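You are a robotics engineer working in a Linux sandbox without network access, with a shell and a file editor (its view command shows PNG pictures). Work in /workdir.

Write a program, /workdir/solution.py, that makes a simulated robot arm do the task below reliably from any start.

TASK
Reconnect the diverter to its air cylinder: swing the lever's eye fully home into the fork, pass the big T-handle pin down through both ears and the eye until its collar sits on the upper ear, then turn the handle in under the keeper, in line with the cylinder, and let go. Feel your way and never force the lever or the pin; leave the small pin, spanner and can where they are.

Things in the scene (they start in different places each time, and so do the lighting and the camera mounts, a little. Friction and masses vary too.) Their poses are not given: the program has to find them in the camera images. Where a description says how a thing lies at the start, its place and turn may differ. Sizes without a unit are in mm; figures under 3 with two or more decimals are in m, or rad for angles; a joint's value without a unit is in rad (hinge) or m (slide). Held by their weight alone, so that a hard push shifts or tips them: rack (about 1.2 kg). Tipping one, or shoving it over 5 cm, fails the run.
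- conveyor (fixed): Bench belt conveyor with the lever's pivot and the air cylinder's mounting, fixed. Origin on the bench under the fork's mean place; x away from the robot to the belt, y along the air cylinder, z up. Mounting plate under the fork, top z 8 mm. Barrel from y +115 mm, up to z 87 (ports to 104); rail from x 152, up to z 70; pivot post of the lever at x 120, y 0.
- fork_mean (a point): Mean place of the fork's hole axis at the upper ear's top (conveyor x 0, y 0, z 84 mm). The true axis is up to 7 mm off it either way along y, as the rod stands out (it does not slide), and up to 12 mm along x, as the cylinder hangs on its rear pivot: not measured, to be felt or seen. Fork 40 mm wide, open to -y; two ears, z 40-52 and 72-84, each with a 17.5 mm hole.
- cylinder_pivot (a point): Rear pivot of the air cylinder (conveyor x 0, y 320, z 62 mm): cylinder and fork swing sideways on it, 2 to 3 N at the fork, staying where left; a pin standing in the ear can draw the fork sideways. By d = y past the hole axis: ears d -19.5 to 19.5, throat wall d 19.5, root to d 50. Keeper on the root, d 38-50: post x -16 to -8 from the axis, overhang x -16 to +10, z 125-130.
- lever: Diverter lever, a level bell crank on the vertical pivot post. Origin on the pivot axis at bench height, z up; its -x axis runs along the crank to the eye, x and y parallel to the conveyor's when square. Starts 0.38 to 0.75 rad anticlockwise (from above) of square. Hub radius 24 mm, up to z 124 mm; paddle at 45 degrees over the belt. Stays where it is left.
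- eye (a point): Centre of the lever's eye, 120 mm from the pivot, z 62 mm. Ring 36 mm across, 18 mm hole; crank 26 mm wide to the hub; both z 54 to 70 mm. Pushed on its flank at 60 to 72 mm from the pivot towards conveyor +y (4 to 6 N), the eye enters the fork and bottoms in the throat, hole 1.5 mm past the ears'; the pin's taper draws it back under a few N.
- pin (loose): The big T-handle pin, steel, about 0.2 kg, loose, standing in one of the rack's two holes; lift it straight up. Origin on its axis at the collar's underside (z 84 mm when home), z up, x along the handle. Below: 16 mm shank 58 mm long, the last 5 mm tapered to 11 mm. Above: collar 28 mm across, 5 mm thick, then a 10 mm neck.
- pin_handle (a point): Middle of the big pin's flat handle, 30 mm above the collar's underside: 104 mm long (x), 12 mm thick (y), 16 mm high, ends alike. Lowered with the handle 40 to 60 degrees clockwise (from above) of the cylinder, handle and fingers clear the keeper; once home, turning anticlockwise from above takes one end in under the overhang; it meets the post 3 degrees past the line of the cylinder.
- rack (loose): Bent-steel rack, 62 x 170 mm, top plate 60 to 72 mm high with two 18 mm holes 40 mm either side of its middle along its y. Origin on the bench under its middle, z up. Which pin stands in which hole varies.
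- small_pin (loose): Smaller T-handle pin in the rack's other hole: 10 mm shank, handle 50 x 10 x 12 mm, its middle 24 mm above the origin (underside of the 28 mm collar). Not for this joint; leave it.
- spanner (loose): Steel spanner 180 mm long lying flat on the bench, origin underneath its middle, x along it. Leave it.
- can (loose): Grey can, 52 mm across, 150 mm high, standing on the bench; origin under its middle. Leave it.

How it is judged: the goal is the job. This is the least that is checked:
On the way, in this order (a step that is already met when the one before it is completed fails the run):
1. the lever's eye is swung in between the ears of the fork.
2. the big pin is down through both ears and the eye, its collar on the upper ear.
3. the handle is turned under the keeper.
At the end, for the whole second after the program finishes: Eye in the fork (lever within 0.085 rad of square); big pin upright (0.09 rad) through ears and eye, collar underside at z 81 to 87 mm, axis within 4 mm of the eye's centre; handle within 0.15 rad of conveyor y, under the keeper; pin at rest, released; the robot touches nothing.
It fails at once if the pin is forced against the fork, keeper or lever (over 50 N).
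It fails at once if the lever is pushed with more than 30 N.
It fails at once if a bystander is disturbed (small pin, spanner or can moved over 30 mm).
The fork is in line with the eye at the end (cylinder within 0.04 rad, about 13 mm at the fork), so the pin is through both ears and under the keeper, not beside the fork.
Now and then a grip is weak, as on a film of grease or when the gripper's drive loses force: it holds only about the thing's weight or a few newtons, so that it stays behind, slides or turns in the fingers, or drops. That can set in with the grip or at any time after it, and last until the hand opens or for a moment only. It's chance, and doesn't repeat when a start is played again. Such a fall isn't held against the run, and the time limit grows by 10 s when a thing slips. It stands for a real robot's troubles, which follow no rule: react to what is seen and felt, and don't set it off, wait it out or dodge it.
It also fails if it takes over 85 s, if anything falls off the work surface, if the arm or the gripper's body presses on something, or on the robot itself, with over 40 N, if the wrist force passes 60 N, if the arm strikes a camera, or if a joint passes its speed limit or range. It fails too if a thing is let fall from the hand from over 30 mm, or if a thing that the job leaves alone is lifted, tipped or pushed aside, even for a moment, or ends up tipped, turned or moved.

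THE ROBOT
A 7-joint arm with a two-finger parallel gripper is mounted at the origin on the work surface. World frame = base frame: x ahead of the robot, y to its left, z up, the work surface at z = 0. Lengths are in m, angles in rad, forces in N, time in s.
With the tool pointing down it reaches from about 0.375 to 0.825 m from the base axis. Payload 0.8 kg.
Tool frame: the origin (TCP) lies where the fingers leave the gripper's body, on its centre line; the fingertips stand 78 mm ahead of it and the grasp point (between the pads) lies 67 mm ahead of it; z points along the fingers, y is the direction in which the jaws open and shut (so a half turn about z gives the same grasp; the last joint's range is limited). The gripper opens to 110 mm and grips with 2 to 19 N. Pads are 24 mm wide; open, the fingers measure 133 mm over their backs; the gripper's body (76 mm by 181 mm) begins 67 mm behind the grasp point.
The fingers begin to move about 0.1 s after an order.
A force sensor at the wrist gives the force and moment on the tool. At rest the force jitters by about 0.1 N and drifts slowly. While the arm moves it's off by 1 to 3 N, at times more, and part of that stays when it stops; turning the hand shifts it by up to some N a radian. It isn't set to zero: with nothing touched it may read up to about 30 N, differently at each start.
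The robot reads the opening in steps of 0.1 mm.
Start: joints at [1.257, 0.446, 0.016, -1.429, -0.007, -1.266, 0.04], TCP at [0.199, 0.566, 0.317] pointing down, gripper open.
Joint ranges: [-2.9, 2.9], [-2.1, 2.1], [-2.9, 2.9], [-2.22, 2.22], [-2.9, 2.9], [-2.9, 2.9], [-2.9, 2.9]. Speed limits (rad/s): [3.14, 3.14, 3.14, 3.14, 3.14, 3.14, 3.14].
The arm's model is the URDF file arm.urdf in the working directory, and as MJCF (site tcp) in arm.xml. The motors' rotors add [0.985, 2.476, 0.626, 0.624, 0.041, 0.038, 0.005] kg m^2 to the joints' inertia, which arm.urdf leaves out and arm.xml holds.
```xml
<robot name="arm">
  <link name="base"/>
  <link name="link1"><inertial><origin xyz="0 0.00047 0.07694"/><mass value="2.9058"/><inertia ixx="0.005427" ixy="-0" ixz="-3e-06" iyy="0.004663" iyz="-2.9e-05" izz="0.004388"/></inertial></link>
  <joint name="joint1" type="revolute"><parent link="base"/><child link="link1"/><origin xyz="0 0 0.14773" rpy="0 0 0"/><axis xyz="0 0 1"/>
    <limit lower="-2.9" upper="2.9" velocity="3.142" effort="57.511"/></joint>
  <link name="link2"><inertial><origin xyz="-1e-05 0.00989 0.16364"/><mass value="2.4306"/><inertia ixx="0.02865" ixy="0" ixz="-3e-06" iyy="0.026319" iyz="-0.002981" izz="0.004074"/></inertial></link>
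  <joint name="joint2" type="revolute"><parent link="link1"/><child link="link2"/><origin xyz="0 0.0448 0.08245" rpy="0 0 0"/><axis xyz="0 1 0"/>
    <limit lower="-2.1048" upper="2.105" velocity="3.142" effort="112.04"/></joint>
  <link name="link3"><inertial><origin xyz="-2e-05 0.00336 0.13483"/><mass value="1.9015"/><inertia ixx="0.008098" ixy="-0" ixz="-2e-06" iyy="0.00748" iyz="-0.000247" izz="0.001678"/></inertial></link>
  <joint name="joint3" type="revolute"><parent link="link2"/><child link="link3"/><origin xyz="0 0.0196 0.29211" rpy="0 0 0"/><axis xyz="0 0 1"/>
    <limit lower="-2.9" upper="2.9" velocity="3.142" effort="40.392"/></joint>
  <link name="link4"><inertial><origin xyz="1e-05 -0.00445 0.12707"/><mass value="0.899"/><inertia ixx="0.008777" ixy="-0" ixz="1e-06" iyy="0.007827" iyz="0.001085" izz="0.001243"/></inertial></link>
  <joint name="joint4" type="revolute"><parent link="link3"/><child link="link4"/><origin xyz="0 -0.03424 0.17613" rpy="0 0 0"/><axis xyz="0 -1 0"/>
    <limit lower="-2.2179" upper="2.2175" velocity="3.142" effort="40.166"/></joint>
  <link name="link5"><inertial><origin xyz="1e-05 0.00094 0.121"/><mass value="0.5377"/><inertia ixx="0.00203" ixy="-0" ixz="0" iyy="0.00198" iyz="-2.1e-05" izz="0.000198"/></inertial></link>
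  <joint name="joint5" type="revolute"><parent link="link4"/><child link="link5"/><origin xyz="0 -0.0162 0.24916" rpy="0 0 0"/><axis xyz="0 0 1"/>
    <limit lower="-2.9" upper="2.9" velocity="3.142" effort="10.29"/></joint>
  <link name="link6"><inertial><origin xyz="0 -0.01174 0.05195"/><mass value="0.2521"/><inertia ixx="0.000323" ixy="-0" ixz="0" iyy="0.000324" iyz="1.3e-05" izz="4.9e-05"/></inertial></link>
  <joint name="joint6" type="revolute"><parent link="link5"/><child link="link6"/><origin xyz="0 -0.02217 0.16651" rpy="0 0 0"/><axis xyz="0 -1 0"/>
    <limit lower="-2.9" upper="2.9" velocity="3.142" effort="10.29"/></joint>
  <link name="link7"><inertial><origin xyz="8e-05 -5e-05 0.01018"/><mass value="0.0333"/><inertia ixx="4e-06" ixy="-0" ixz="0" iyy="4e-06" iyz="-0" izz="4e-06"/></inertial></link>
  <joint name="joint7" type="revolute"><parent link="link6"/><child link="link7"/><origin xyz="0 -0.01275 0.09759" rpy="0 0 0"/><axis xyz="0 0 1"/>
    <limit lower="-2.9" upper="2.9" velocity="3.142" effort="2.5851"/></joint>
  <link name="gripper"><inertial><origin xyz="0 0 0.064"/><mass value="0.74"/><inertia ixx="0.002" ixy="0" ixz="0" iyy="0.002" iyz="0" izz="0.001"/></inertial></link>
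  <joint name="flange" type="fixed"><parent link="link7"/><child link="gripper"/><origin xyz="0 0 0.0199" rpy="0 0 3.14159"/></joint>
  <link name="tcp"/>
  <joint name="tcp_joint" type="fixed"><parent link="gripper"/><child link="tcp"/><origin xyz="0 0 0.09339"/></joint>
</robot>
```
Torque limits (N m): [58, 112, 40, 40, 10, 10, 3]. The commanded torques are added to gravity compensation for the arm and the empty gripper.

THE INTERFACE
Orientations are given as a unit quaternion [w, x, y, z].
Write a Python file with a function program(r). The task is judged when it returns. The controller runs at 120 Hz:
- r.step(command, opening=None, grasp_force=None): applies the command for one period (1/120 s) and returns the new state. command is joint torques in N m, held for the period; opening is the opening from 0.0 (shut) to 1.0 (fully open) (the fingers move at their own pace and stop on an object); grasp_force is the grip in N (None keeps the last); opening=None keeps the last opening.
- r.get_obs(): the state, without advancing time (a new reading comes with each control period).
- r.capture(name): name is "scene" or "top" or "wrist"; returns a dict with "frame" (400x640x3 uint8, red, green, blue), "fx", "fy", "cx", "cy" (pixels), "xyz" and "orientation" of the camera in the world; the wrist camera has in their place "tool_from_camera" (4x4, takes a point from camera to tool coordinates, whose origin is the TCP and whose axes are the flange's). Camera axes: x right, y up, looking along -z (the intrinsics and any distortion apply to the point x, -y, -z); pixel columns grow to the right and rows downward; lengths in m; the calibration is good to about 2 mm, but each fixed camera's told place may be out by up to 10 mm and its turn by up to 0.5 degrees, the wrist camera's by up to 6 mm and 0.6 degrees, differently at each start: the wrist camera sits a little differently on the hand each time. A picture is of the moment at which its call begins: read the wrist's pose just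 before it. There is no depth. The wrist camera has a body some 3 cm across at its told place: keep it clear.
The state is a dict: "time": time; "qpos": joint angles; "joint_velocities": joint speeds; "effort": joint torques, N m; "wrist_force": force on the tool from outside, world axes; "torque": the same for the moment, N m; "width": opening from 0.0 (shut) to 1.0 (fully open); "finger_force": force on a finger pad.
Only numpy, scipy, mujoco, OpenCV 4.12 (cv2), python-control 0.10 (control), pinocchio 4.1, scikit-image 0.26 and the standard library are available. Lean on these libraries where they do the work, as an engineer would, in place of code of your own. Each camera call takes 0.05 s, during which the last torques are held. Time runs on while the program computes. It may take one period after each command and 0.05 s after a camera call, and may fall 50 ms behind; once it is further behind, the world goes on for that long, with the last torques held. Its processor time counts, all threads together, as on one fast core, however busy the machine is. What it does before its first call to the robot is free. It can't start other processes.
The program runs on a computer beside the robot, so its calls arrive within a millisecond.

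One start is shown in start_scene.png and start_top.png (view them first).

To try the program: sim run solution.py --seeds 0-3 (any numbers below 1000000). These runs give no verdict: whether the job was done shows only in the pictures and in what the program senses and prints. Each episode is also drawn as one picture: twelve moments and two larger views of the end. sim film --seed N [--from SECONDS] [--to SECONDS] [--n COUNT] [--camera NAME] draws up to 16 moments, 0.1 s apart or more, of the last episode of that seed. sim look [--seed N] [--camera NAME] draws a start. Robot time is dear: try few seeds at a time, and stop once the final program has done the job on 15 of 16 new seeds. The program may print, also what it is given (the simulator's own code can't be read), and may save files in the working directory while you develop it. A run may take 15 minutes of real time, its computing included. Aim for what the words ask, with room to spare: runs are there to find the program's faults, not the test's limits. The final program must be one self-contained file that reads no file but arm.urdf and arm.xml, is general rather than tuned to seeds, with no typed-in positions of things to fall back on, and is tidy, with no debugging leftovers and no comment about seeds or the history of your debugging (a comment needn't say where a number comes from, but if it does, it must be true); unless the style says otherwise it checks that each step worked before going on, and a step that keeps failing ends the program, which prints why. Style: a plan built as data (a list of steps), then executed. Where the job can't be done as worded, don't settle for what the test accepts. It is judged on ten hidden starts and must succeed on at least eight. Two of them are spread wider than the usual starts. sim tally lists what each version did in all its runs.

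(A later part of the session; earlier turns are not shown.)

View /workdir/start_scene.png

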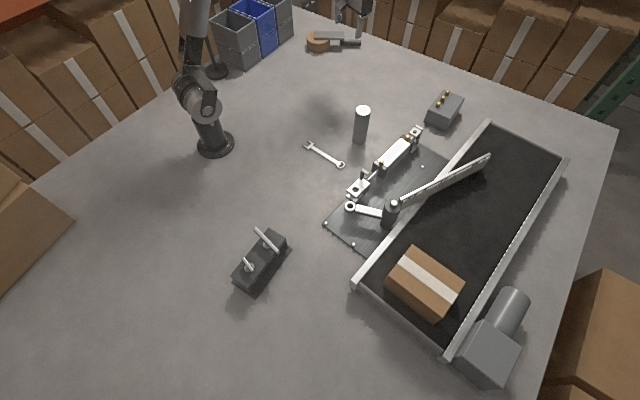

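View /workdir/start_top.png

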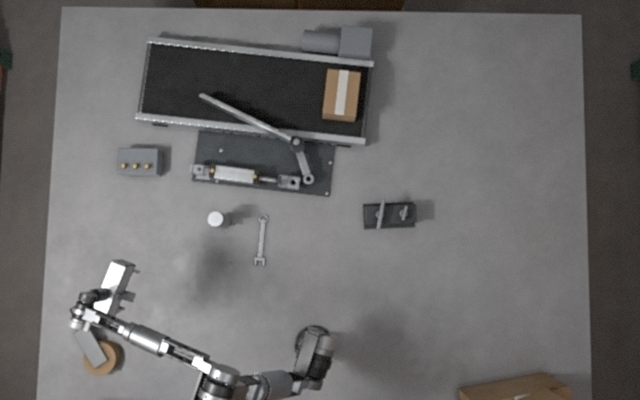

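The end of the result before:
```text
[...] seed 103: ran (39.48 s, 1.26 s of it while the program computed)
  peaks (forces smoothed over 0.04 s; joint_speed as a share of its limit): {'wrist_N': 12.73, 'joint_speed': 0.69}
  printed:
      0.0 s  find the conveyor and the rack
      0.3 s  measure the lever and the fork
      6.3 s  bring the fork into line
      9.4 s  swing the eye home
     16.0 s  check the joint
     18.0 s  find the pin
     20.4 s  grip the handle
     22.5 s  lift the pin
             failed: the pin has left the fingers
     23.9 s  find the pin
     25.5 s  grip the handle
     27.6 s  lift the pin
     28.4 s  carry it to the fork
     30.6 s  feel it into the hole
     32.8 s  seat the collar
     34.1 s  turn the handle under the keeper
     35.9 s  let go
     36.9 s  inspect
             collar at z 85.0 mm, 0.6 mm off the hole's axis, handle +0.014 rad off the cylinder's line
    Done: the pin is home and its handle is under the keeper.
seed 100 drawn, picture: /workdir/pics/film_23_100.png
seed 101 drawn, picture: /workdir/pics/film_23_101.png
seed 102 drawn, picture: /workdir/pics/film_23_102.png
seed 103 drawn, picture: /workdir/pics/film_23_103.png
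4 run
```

```bash
cd /workdir; (sim run solution.py --seeds 104-115; sim run solution.py --seeds 15) > dev/final.txt 2>&1; grep -E "^seed.*ran|^seed [0-9]+:|peaks|failed|collar at|Done|Stopped|Error|Trace" dev/final.txt | sed 's/(forces.*limit)//'; ls pics | tail -20
```

```text
seed 104: ran (35.23 s, 1.02 s of it while the program computed)
  peaks : {'wrist_N': 11.67, 'joint_speed': 0.68}
             collar at z 82.2 mm, 0.7 mm off the hole's axis, handle +0.002 rad off the cylinder's line
    Done: the pin is home and its handle is under the keeper.
seed 105: ran (40.22 s, 1.24 s of it while the program computed)
  peaks : {'wrist_N': 11.67, 'joint_speed': 0.69}
             failed: the pin has left the fingers
             collar at z 84.2 mm, 0.5 mm off the hole's axis, handle -0.006 rad off the cylinder's line
    Done: the pin is home and its handle is under the keeper.
seed 106: ran (35.27 s, 1.03 s of it while the program computed)
  peaks : {'wrist_N': 11.33, 'joint_speed': 0.69}
             collar at z 84.8 mm, 0.8 mm off the hole's axis, handle +0.004 rad off the cylinder's line
    Done: the pin is home and its handle is under the keeper.
seed 107: ran (31.29 s, 1.0 s of it while the program computed)
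  peaks : {'wrist_N': 13.35, 'joint_speed': 0.69}
             collar at z 84.7 mm, 0.6 mm off the hole's axis, handle +0.003 rad off the cylinder's line
    Done: the pin is home and its handle is under the keeper.
seed 108: ran (34.77 s, 0.97 s of it while the program computed)
  peaks : {'wrist_N': 12.22, 'joint_speed': 0.69}
             collar at z 85.8 mm, 1.1 mm off the hole's axis, handle +0.004 rad off the cylinder's line
    Done: the pin is home and its handle is under the keeper.
seed 109: ran (39.36 s, 1.2 s of it while the program computed)
  peaks : {'wrist_N': 12.75, 'joint_speed': 0.69}
             failed: the hand stopped 3 mm too high
             collar at z 82.8 mm, 0.3 mm off the hole's axis, handle +0.013 rad off the cylinder's line
    Done: the pin is home and its handle is under the keeper.
seed 110: ran (34.9 s, 1.02 s of it while the program computed)
  peaks : {'wrist_N': 12.48, 'joint_speed': 0.69}
             collar at z 82.5 mm, 0.5 mm off the hole's axis, handle -0.004 rad off the cylinder's line
    Done: the pin is home and its handle is under the keeper.
seed 111: ran (35.02 s, 0.99 s of it while the program computed)
  peaks : {'wrist_N': 12.11, 'joint_speed': 0.69}
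             collar at z 81.8 mm, 1.0 mm off the hole's axis, handle -0.001 rad off the cylinder's line
    Done: the pin is home and its handle is under the keeper.
seed 112: ran (35.58 s, 0.99 s of it while the program computed)
  peaks : {'wrist_N': 11.75, 'joint_speed': 0.68}
             collar at z 84.1 mm, 0.1 mm off the hole's axis, handle +0.010 rad off the cylinder's line
    Done: the pin is home and its handle is under the keeper.
seed 113: ran (35.5 s, 0.97 s of it while the program computed)
  peaks : {'wrist_N': 11.21, 'joint_speed': 0.68}
             collar at z 84.1 mm, 0.6 mm off the hole's axis, handle +0.008 rad off the cylinder's line
    Done: the pin is home and its handle is under the keeper.
seed 114: ran (34.46 s, 1.02 s of it while the program computed)
  peaks : {'wrist_N': 13.76, 'joint_speed': 0.69}
             collar at z 86.0 mm, 1.2 mm off the hole's axis, handle +0.002 rad off the cylinder's line
    Done: the pin is home and its handle is under the keeper.
seed 115: ran (35.83 s, 1.03 s of it while the program computed)
  peaks : {'wrist_N': 12.0, 'joint_speed': 0.69}
             collar at z 85.0 mm, 0.8 mm off the hole's axis, handle +0.001 rad off the cylinder's line
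    Done: the pin is home and its handle is under the keeper.
seed 15: ran (31.79 s, 1.04 s of it while the program computed)
  peaks : {'wrist_N': 11.89, 'joint_speed': 0.69}
             collar at z 83.6 mm, 0.6 mm off the hole's axis, handle -0.002 rad off the cylinder's line
    Done: the pin is home and its handle is under the keeper.
look_15.png
look_16.png
look_17.png
look_18.png
look_19.png
look_2.png
look_20.png
look_21.png
look_22.png
look_23.png
look_24.png
look_3.png
look_4.png
look_5.png
look_6.png
look_7.png
look_8.png
look_9.png
part_0_7.png
part_1_6.png
```

```bash
cd /workdir; python - <<'E'
import cv2,glob,numpy as np
A=[];B=[]
for s in range(100,116):
    im=cv2.imread(sorted(glob.glob(f'pics/film_*_{s}.png'))[-1])
    w=cv2.resize(im[775:1035,130:470],None,fx=1.4,fy=1.4,interpolation=cv2.INTER_CUBIC); cv2.putText(w,str(s),(5,25),0,.8,(0,255,255),2); A.append(w)
    a,b=im[0:225,0:300],im[450:675,900:1200]
    g=lambda x:cv2.cvtColor(x,cv2.COLOR_BGR2GRAY)
    B.append(cv2.resize(np.dstack([g(b),g(b),g(a)])[30:210,50:270],None,fx=2.2,fy=2.2,interpolation=cv2.INTER_CUBIC))
for n,I in(('a',A),('b',B)): cv2.imwrite(f'/tmp/{n}.png',np.vstack([np.hstack(I[i:i+4]) for i in range(0,16,4)]))
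E
sim tally; sed -n '/^seed 105/,/Done/p;/^seed 109/,/Done/p' dev/final.txt | head -60
```

View /tmp/a.png

View /tmp/b.png

```text
version 1, dev/p0.py: 2 runs, on seeds 0-1; peak wrist force 0 N, highest fall 0 mm, largest shift of a thing to be left alone 0 mm
version 2, dev/p1.py: 1 runs, on seeds 0; peak wrist force 2 N, highest fall 0 mm, largest shift of a thing to be left alone 0 mm
version 3, dev/run.py: 2 runs, on seeds 0-1; peak wrist force 14 N, highest fall 0 mm, largest shift of a thing to be left alone 0 mm
version 4, dev/run.py: 4 runs, on seeds 2-5; peak wrist force 14 N, highest fall 0 mm, largest shift of a thing to be left alone 0 mm
version 5, dev/drop.py: 2 runs, on seeds 6-7; peak wrist force 11 N, highest fall 85 mm, largest shift of a thing to be left alone 0 mm
version 6, dev/drop.py: 6 runs, on seeds 6,8-10; peak wrist force 16 N, highest fall 96 mm, largest shift of a thing to be left alone 0 mm
version 7, dev/faultA.py: 1 runs, on seeds 11; peak wrist force 12 N, highest fall 0 mm, largest shift of a thing to be left alone 0 mm
version 8, dev/faultB.py: 1 runs, on seeds 12; peak wrist force 12 N, highest fall 25 mm, largest shift of a thing to be left alone 0 mm
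version 9, solution.py as it stands: 17 runs, on seeds 15,100-115; peak wrist force 14 N, highest fall 0 mm, largest shift of a thing to be left alone 0 mm
seed 105: ran (40.22 s, 1.24 s of it while the program computed)
  peaks (forces smoothed over 0.04 s; joint_speed as a share of its limit): {'wrist_N': 11.67, 'joint_speed': 0.69}
  printed:
      0.0 s  find the conveyor and the rack
      0.3 s  measure the lever and the fork
      6.3 s  bring the fork into line
      9.5 s  swing the eye home
     17.0 s  check the joint
     19.0 s  find the pin
     21.2 s  grip the handle
     23.3 s  lift the pin
             failed: the pin has left the fingers
     24.7 s  find the pin
     26.4 s  grip the handle
     28.5 s  lift the pin
     29.3 s  carry it to the fork
     31.2 s  feel it into the hole
     33.3 s  seat the collar
     34.6 s  turn the handle under the keeper
     36.6 s  let go
     37.6 s  inspect
             collar at z 84.2 mm, 0.5 mm off the hole's axis, handle -0.006 rad off the cylinder's line
    Done: the pin is home and its handle is under the keeper.
seed 109: ran (39.36 s, 1.2 s of it while the program computed)
  peaks (forces smoothed over 0.04 s; joint_speed as a share of its limit): {'wrist_N': 12.75, 'joint_speed': 0.69}
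  printed:
      0.0 s  find the conveyor and the rack
      0.3 s  measure the lever and the fork
      6.5 s  bring the fork into line
      9.5 s  swing the eye home
     15.9 s  check the joint
     17.9 s  find the pin
     20.2 s  grip the handle
     22.4 s  lift the pin
     23.2 s  carry it to the fork
     25.1 s  feel it into the hole
     27.2 s  seat the collar
             failed: the hand stopped 3 mm too high
     29.6 s  find the pin
     31.1 s  grip the handle
     33.2 s  seat the collar
     33.8 s  turn the handle under the keeper
     35.7 s  let go
     36.8 s  inspect
             collar at z 82.8 mm, 0.3 mm off the hole's axis, handle +0.013 rad off the cylinder's line
    Done: the pin is home and its handle is under the keeper.
seed 105 drawn, picture: /workdir/pics/film_35_105.png
seed 106 drawn, picture: /workdir/pics/film_35_106.png
seed 107 drawn, picture: /workdir/pics/film_35_107.png
seed 108 drawn, picture: /workdir/pics/film_35_108.png
seed 109 drawn, picture: /workdir/pics/film_35_109.png
seed 109 drawn, picture: /workdir/pics/film_35_109.png
seed 110 drawn, picture: /workdir/pics/film_35_110.png
seed 110 drawn, picture: /workdir/pics/film_35_110.png
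seed 111 drawn, picture: /workdir/pics/film_35_111.png
seed 111 drawn, picture: /workdir/pics/film_35_111.png
seed 112 drawn, picture: /workdir/pics/film_35_112.png
seed 112 drawn, picture: /workdir/pics/film_35_112.png
seed 113 drawn, picture: /workdir/pics/film_35_113.png
seed 113 drawn, picture: /workdir/pics/film_35_113.png
```

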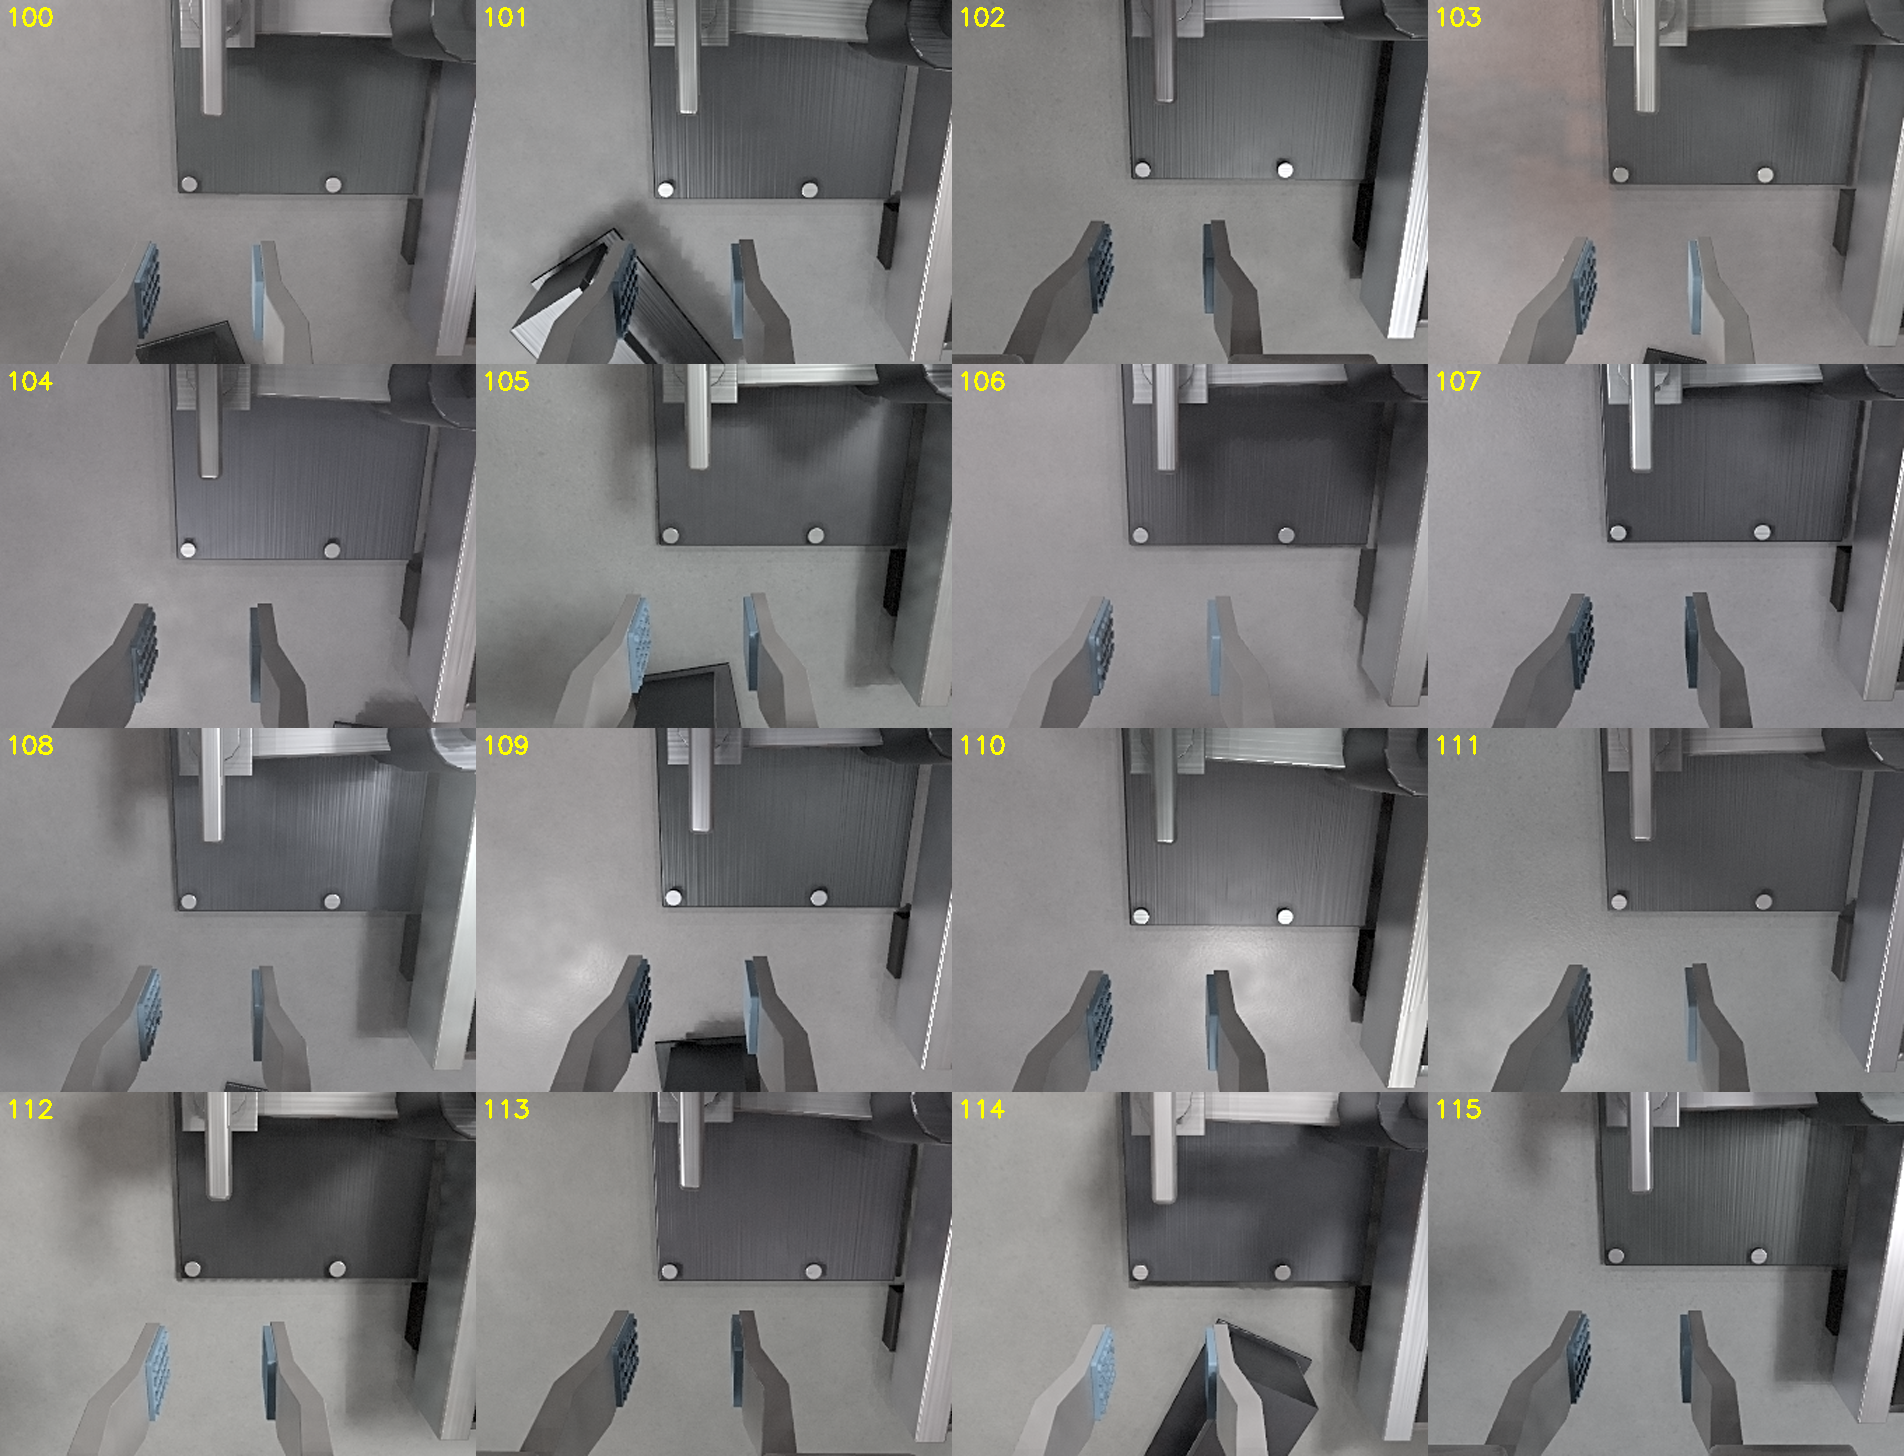

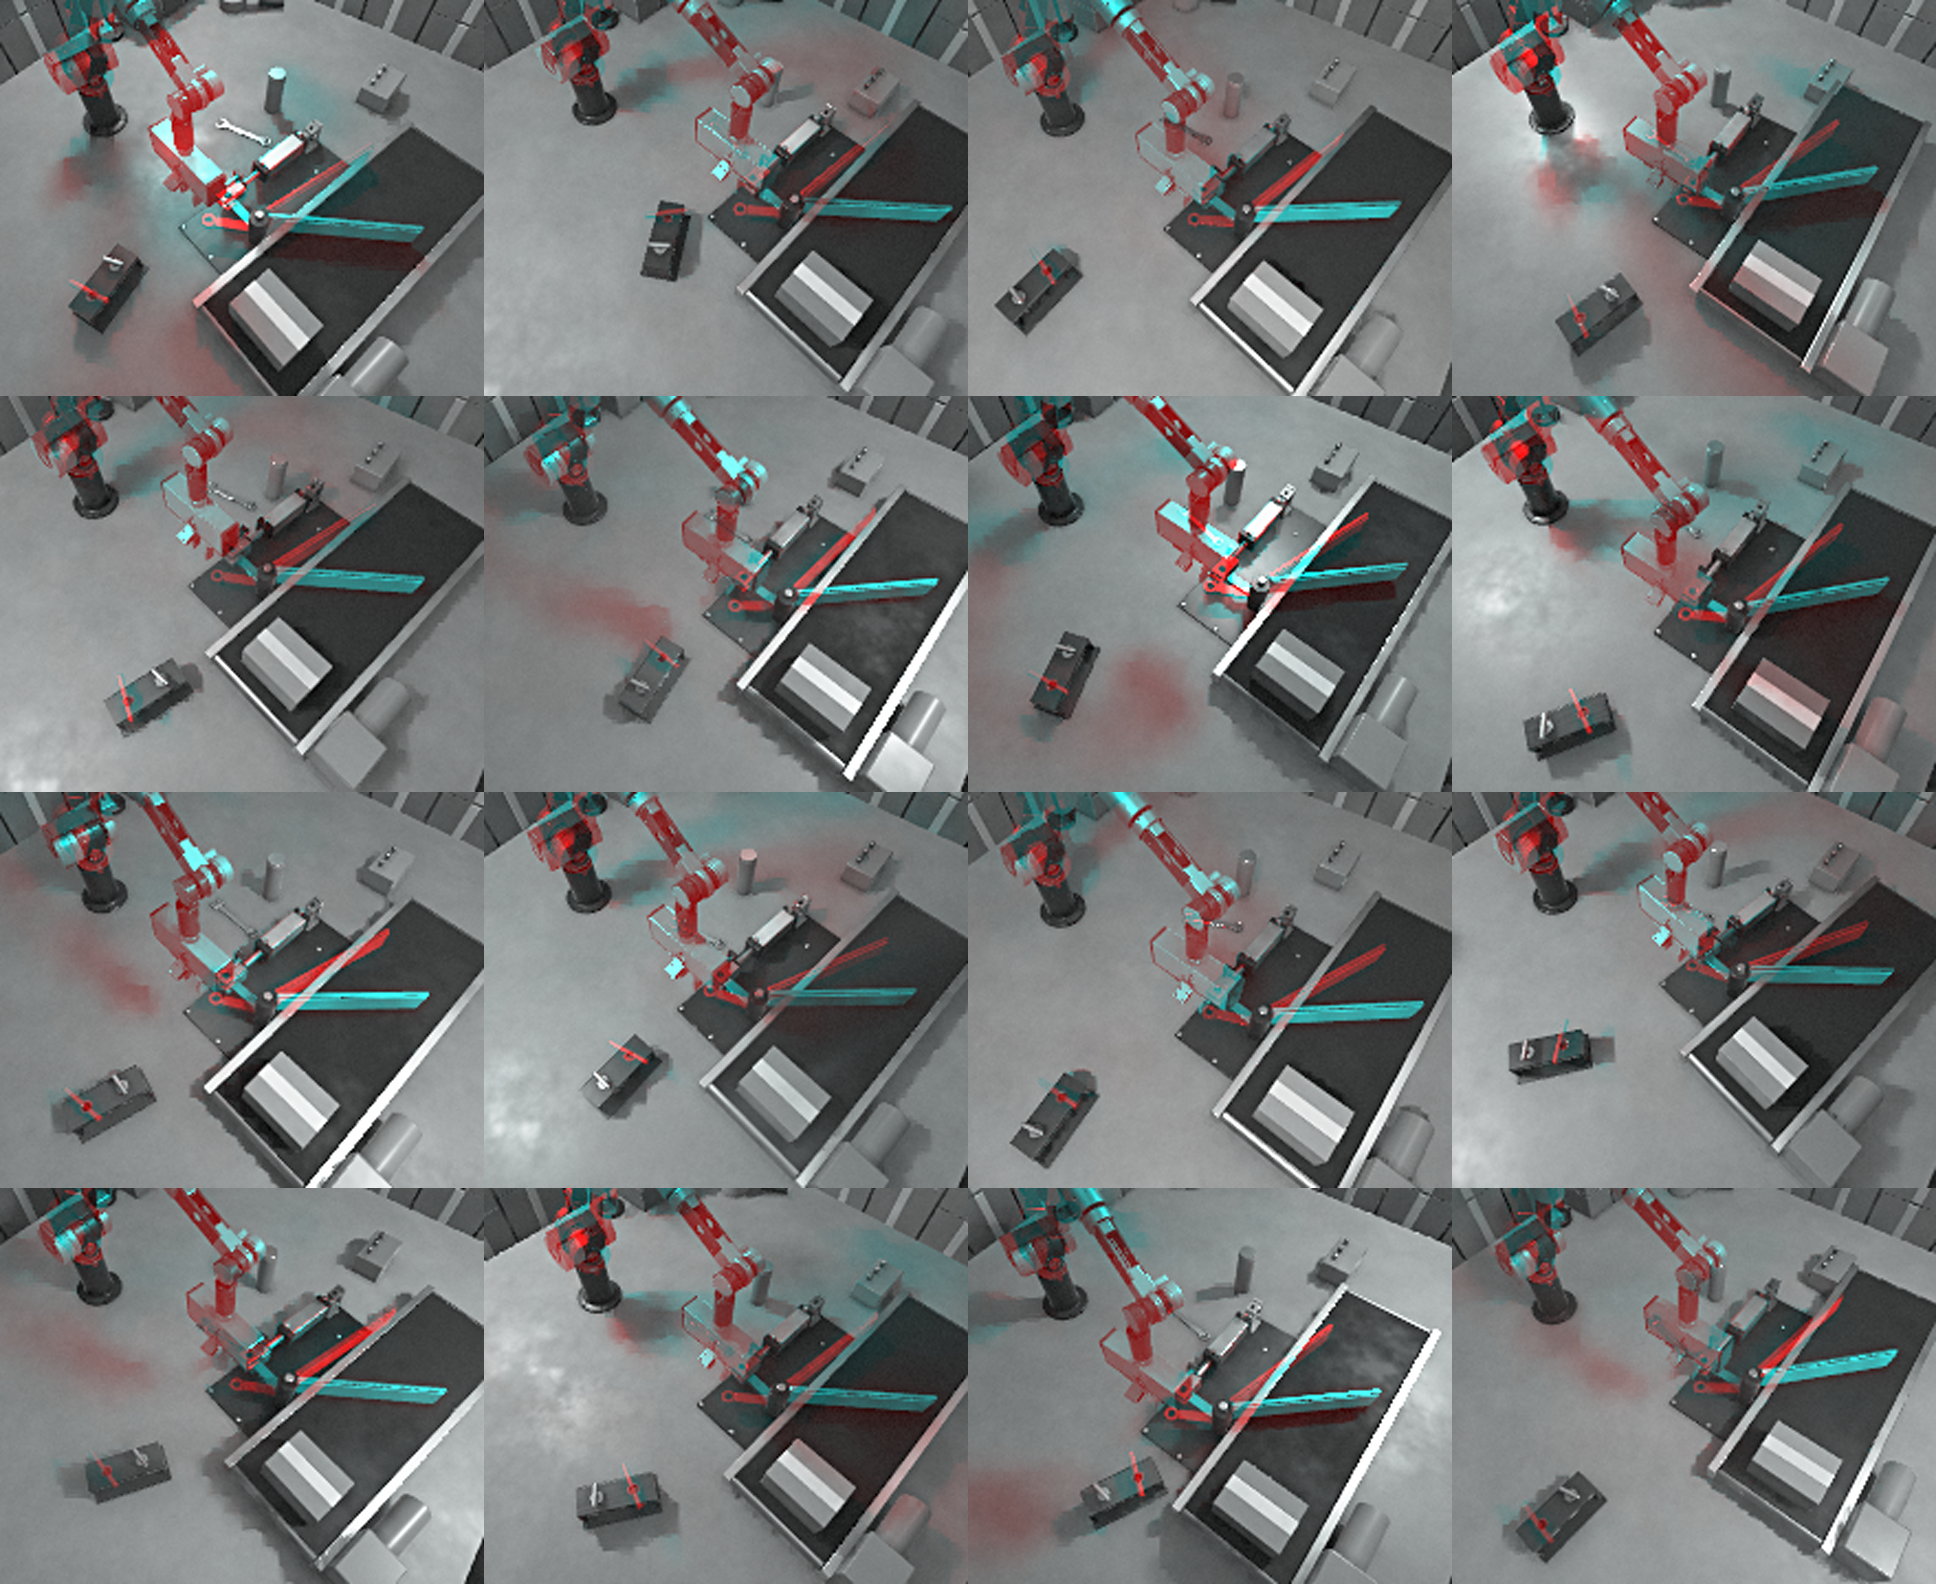

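```bash
cd /workdir; python - <<'E'
import cv2,glob,numpy as np
A=[]
for s in range(100,116):
    im=cv2.imread(sorted(glob.glob(f'pics/film_*_{s}.png'))[-1])
    w=cv2.resize(im[675:875,200:420],None,fx=2,fy=2,interpolation=cv2.INTER_CUBIC); cv2.putText(w,str(s),(5,25),0,.8,(0,255,255),2); A.append(w)
cv2.imwrite('/tmp/a.png',np.vstack([np.hstack(A[i:i+4]) for i in range(0,16,4)]))
E
grep -n -i -E "seed|debug|open\(|pickle" solution.py; rm -rf __pycache__
```

View /tmp/a.png

```text
273:    def rise_and_open(self):
908:        self.arm.rise_and_open()
961:        self.arm.rise_and_open()
```

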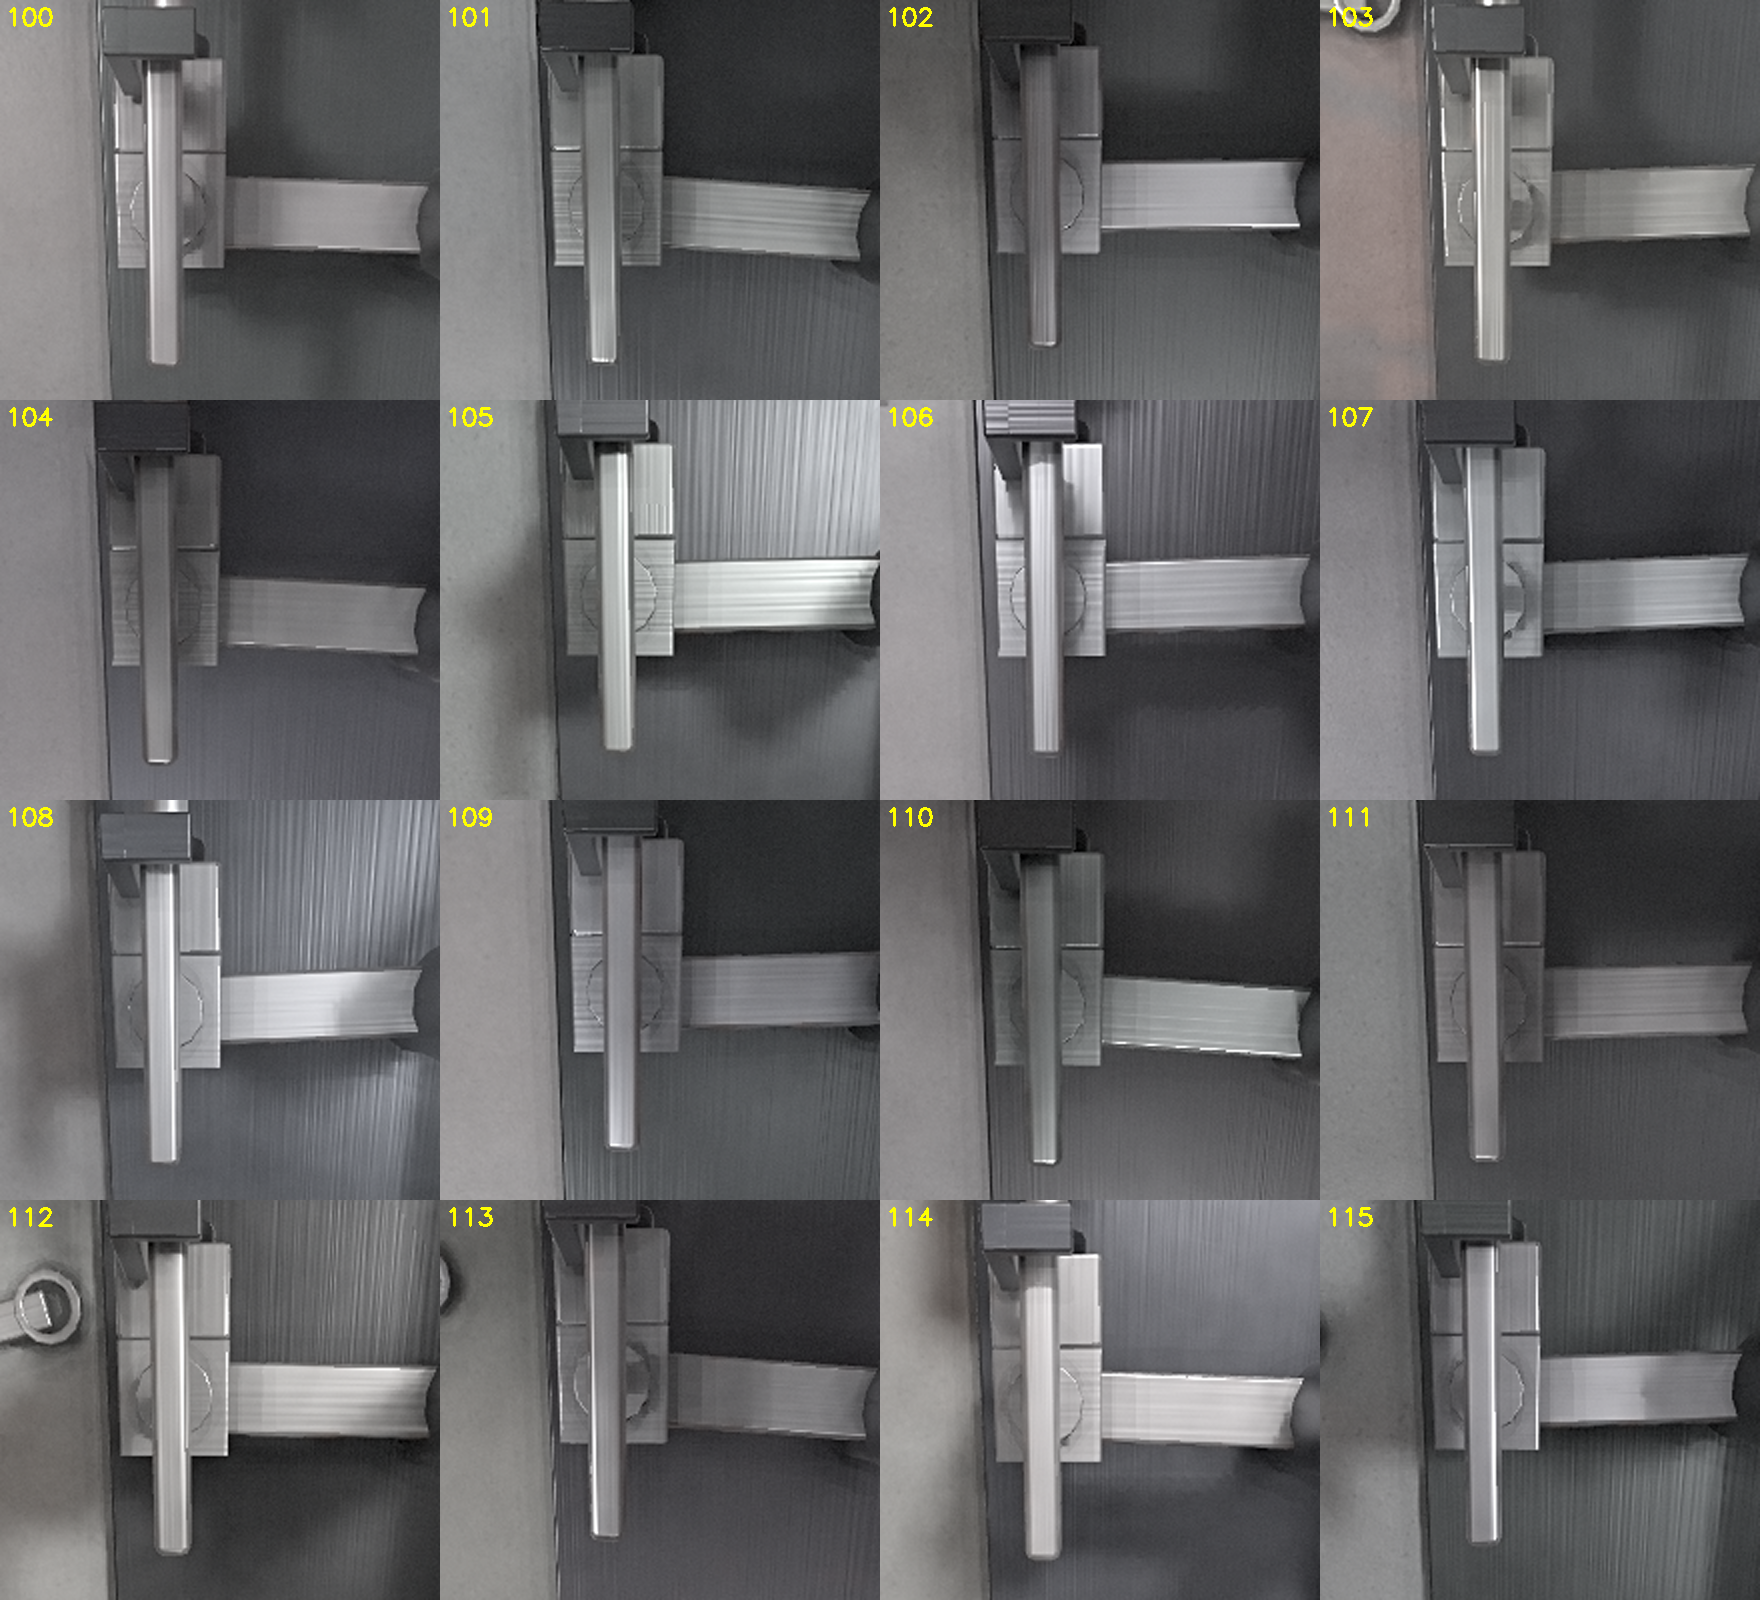

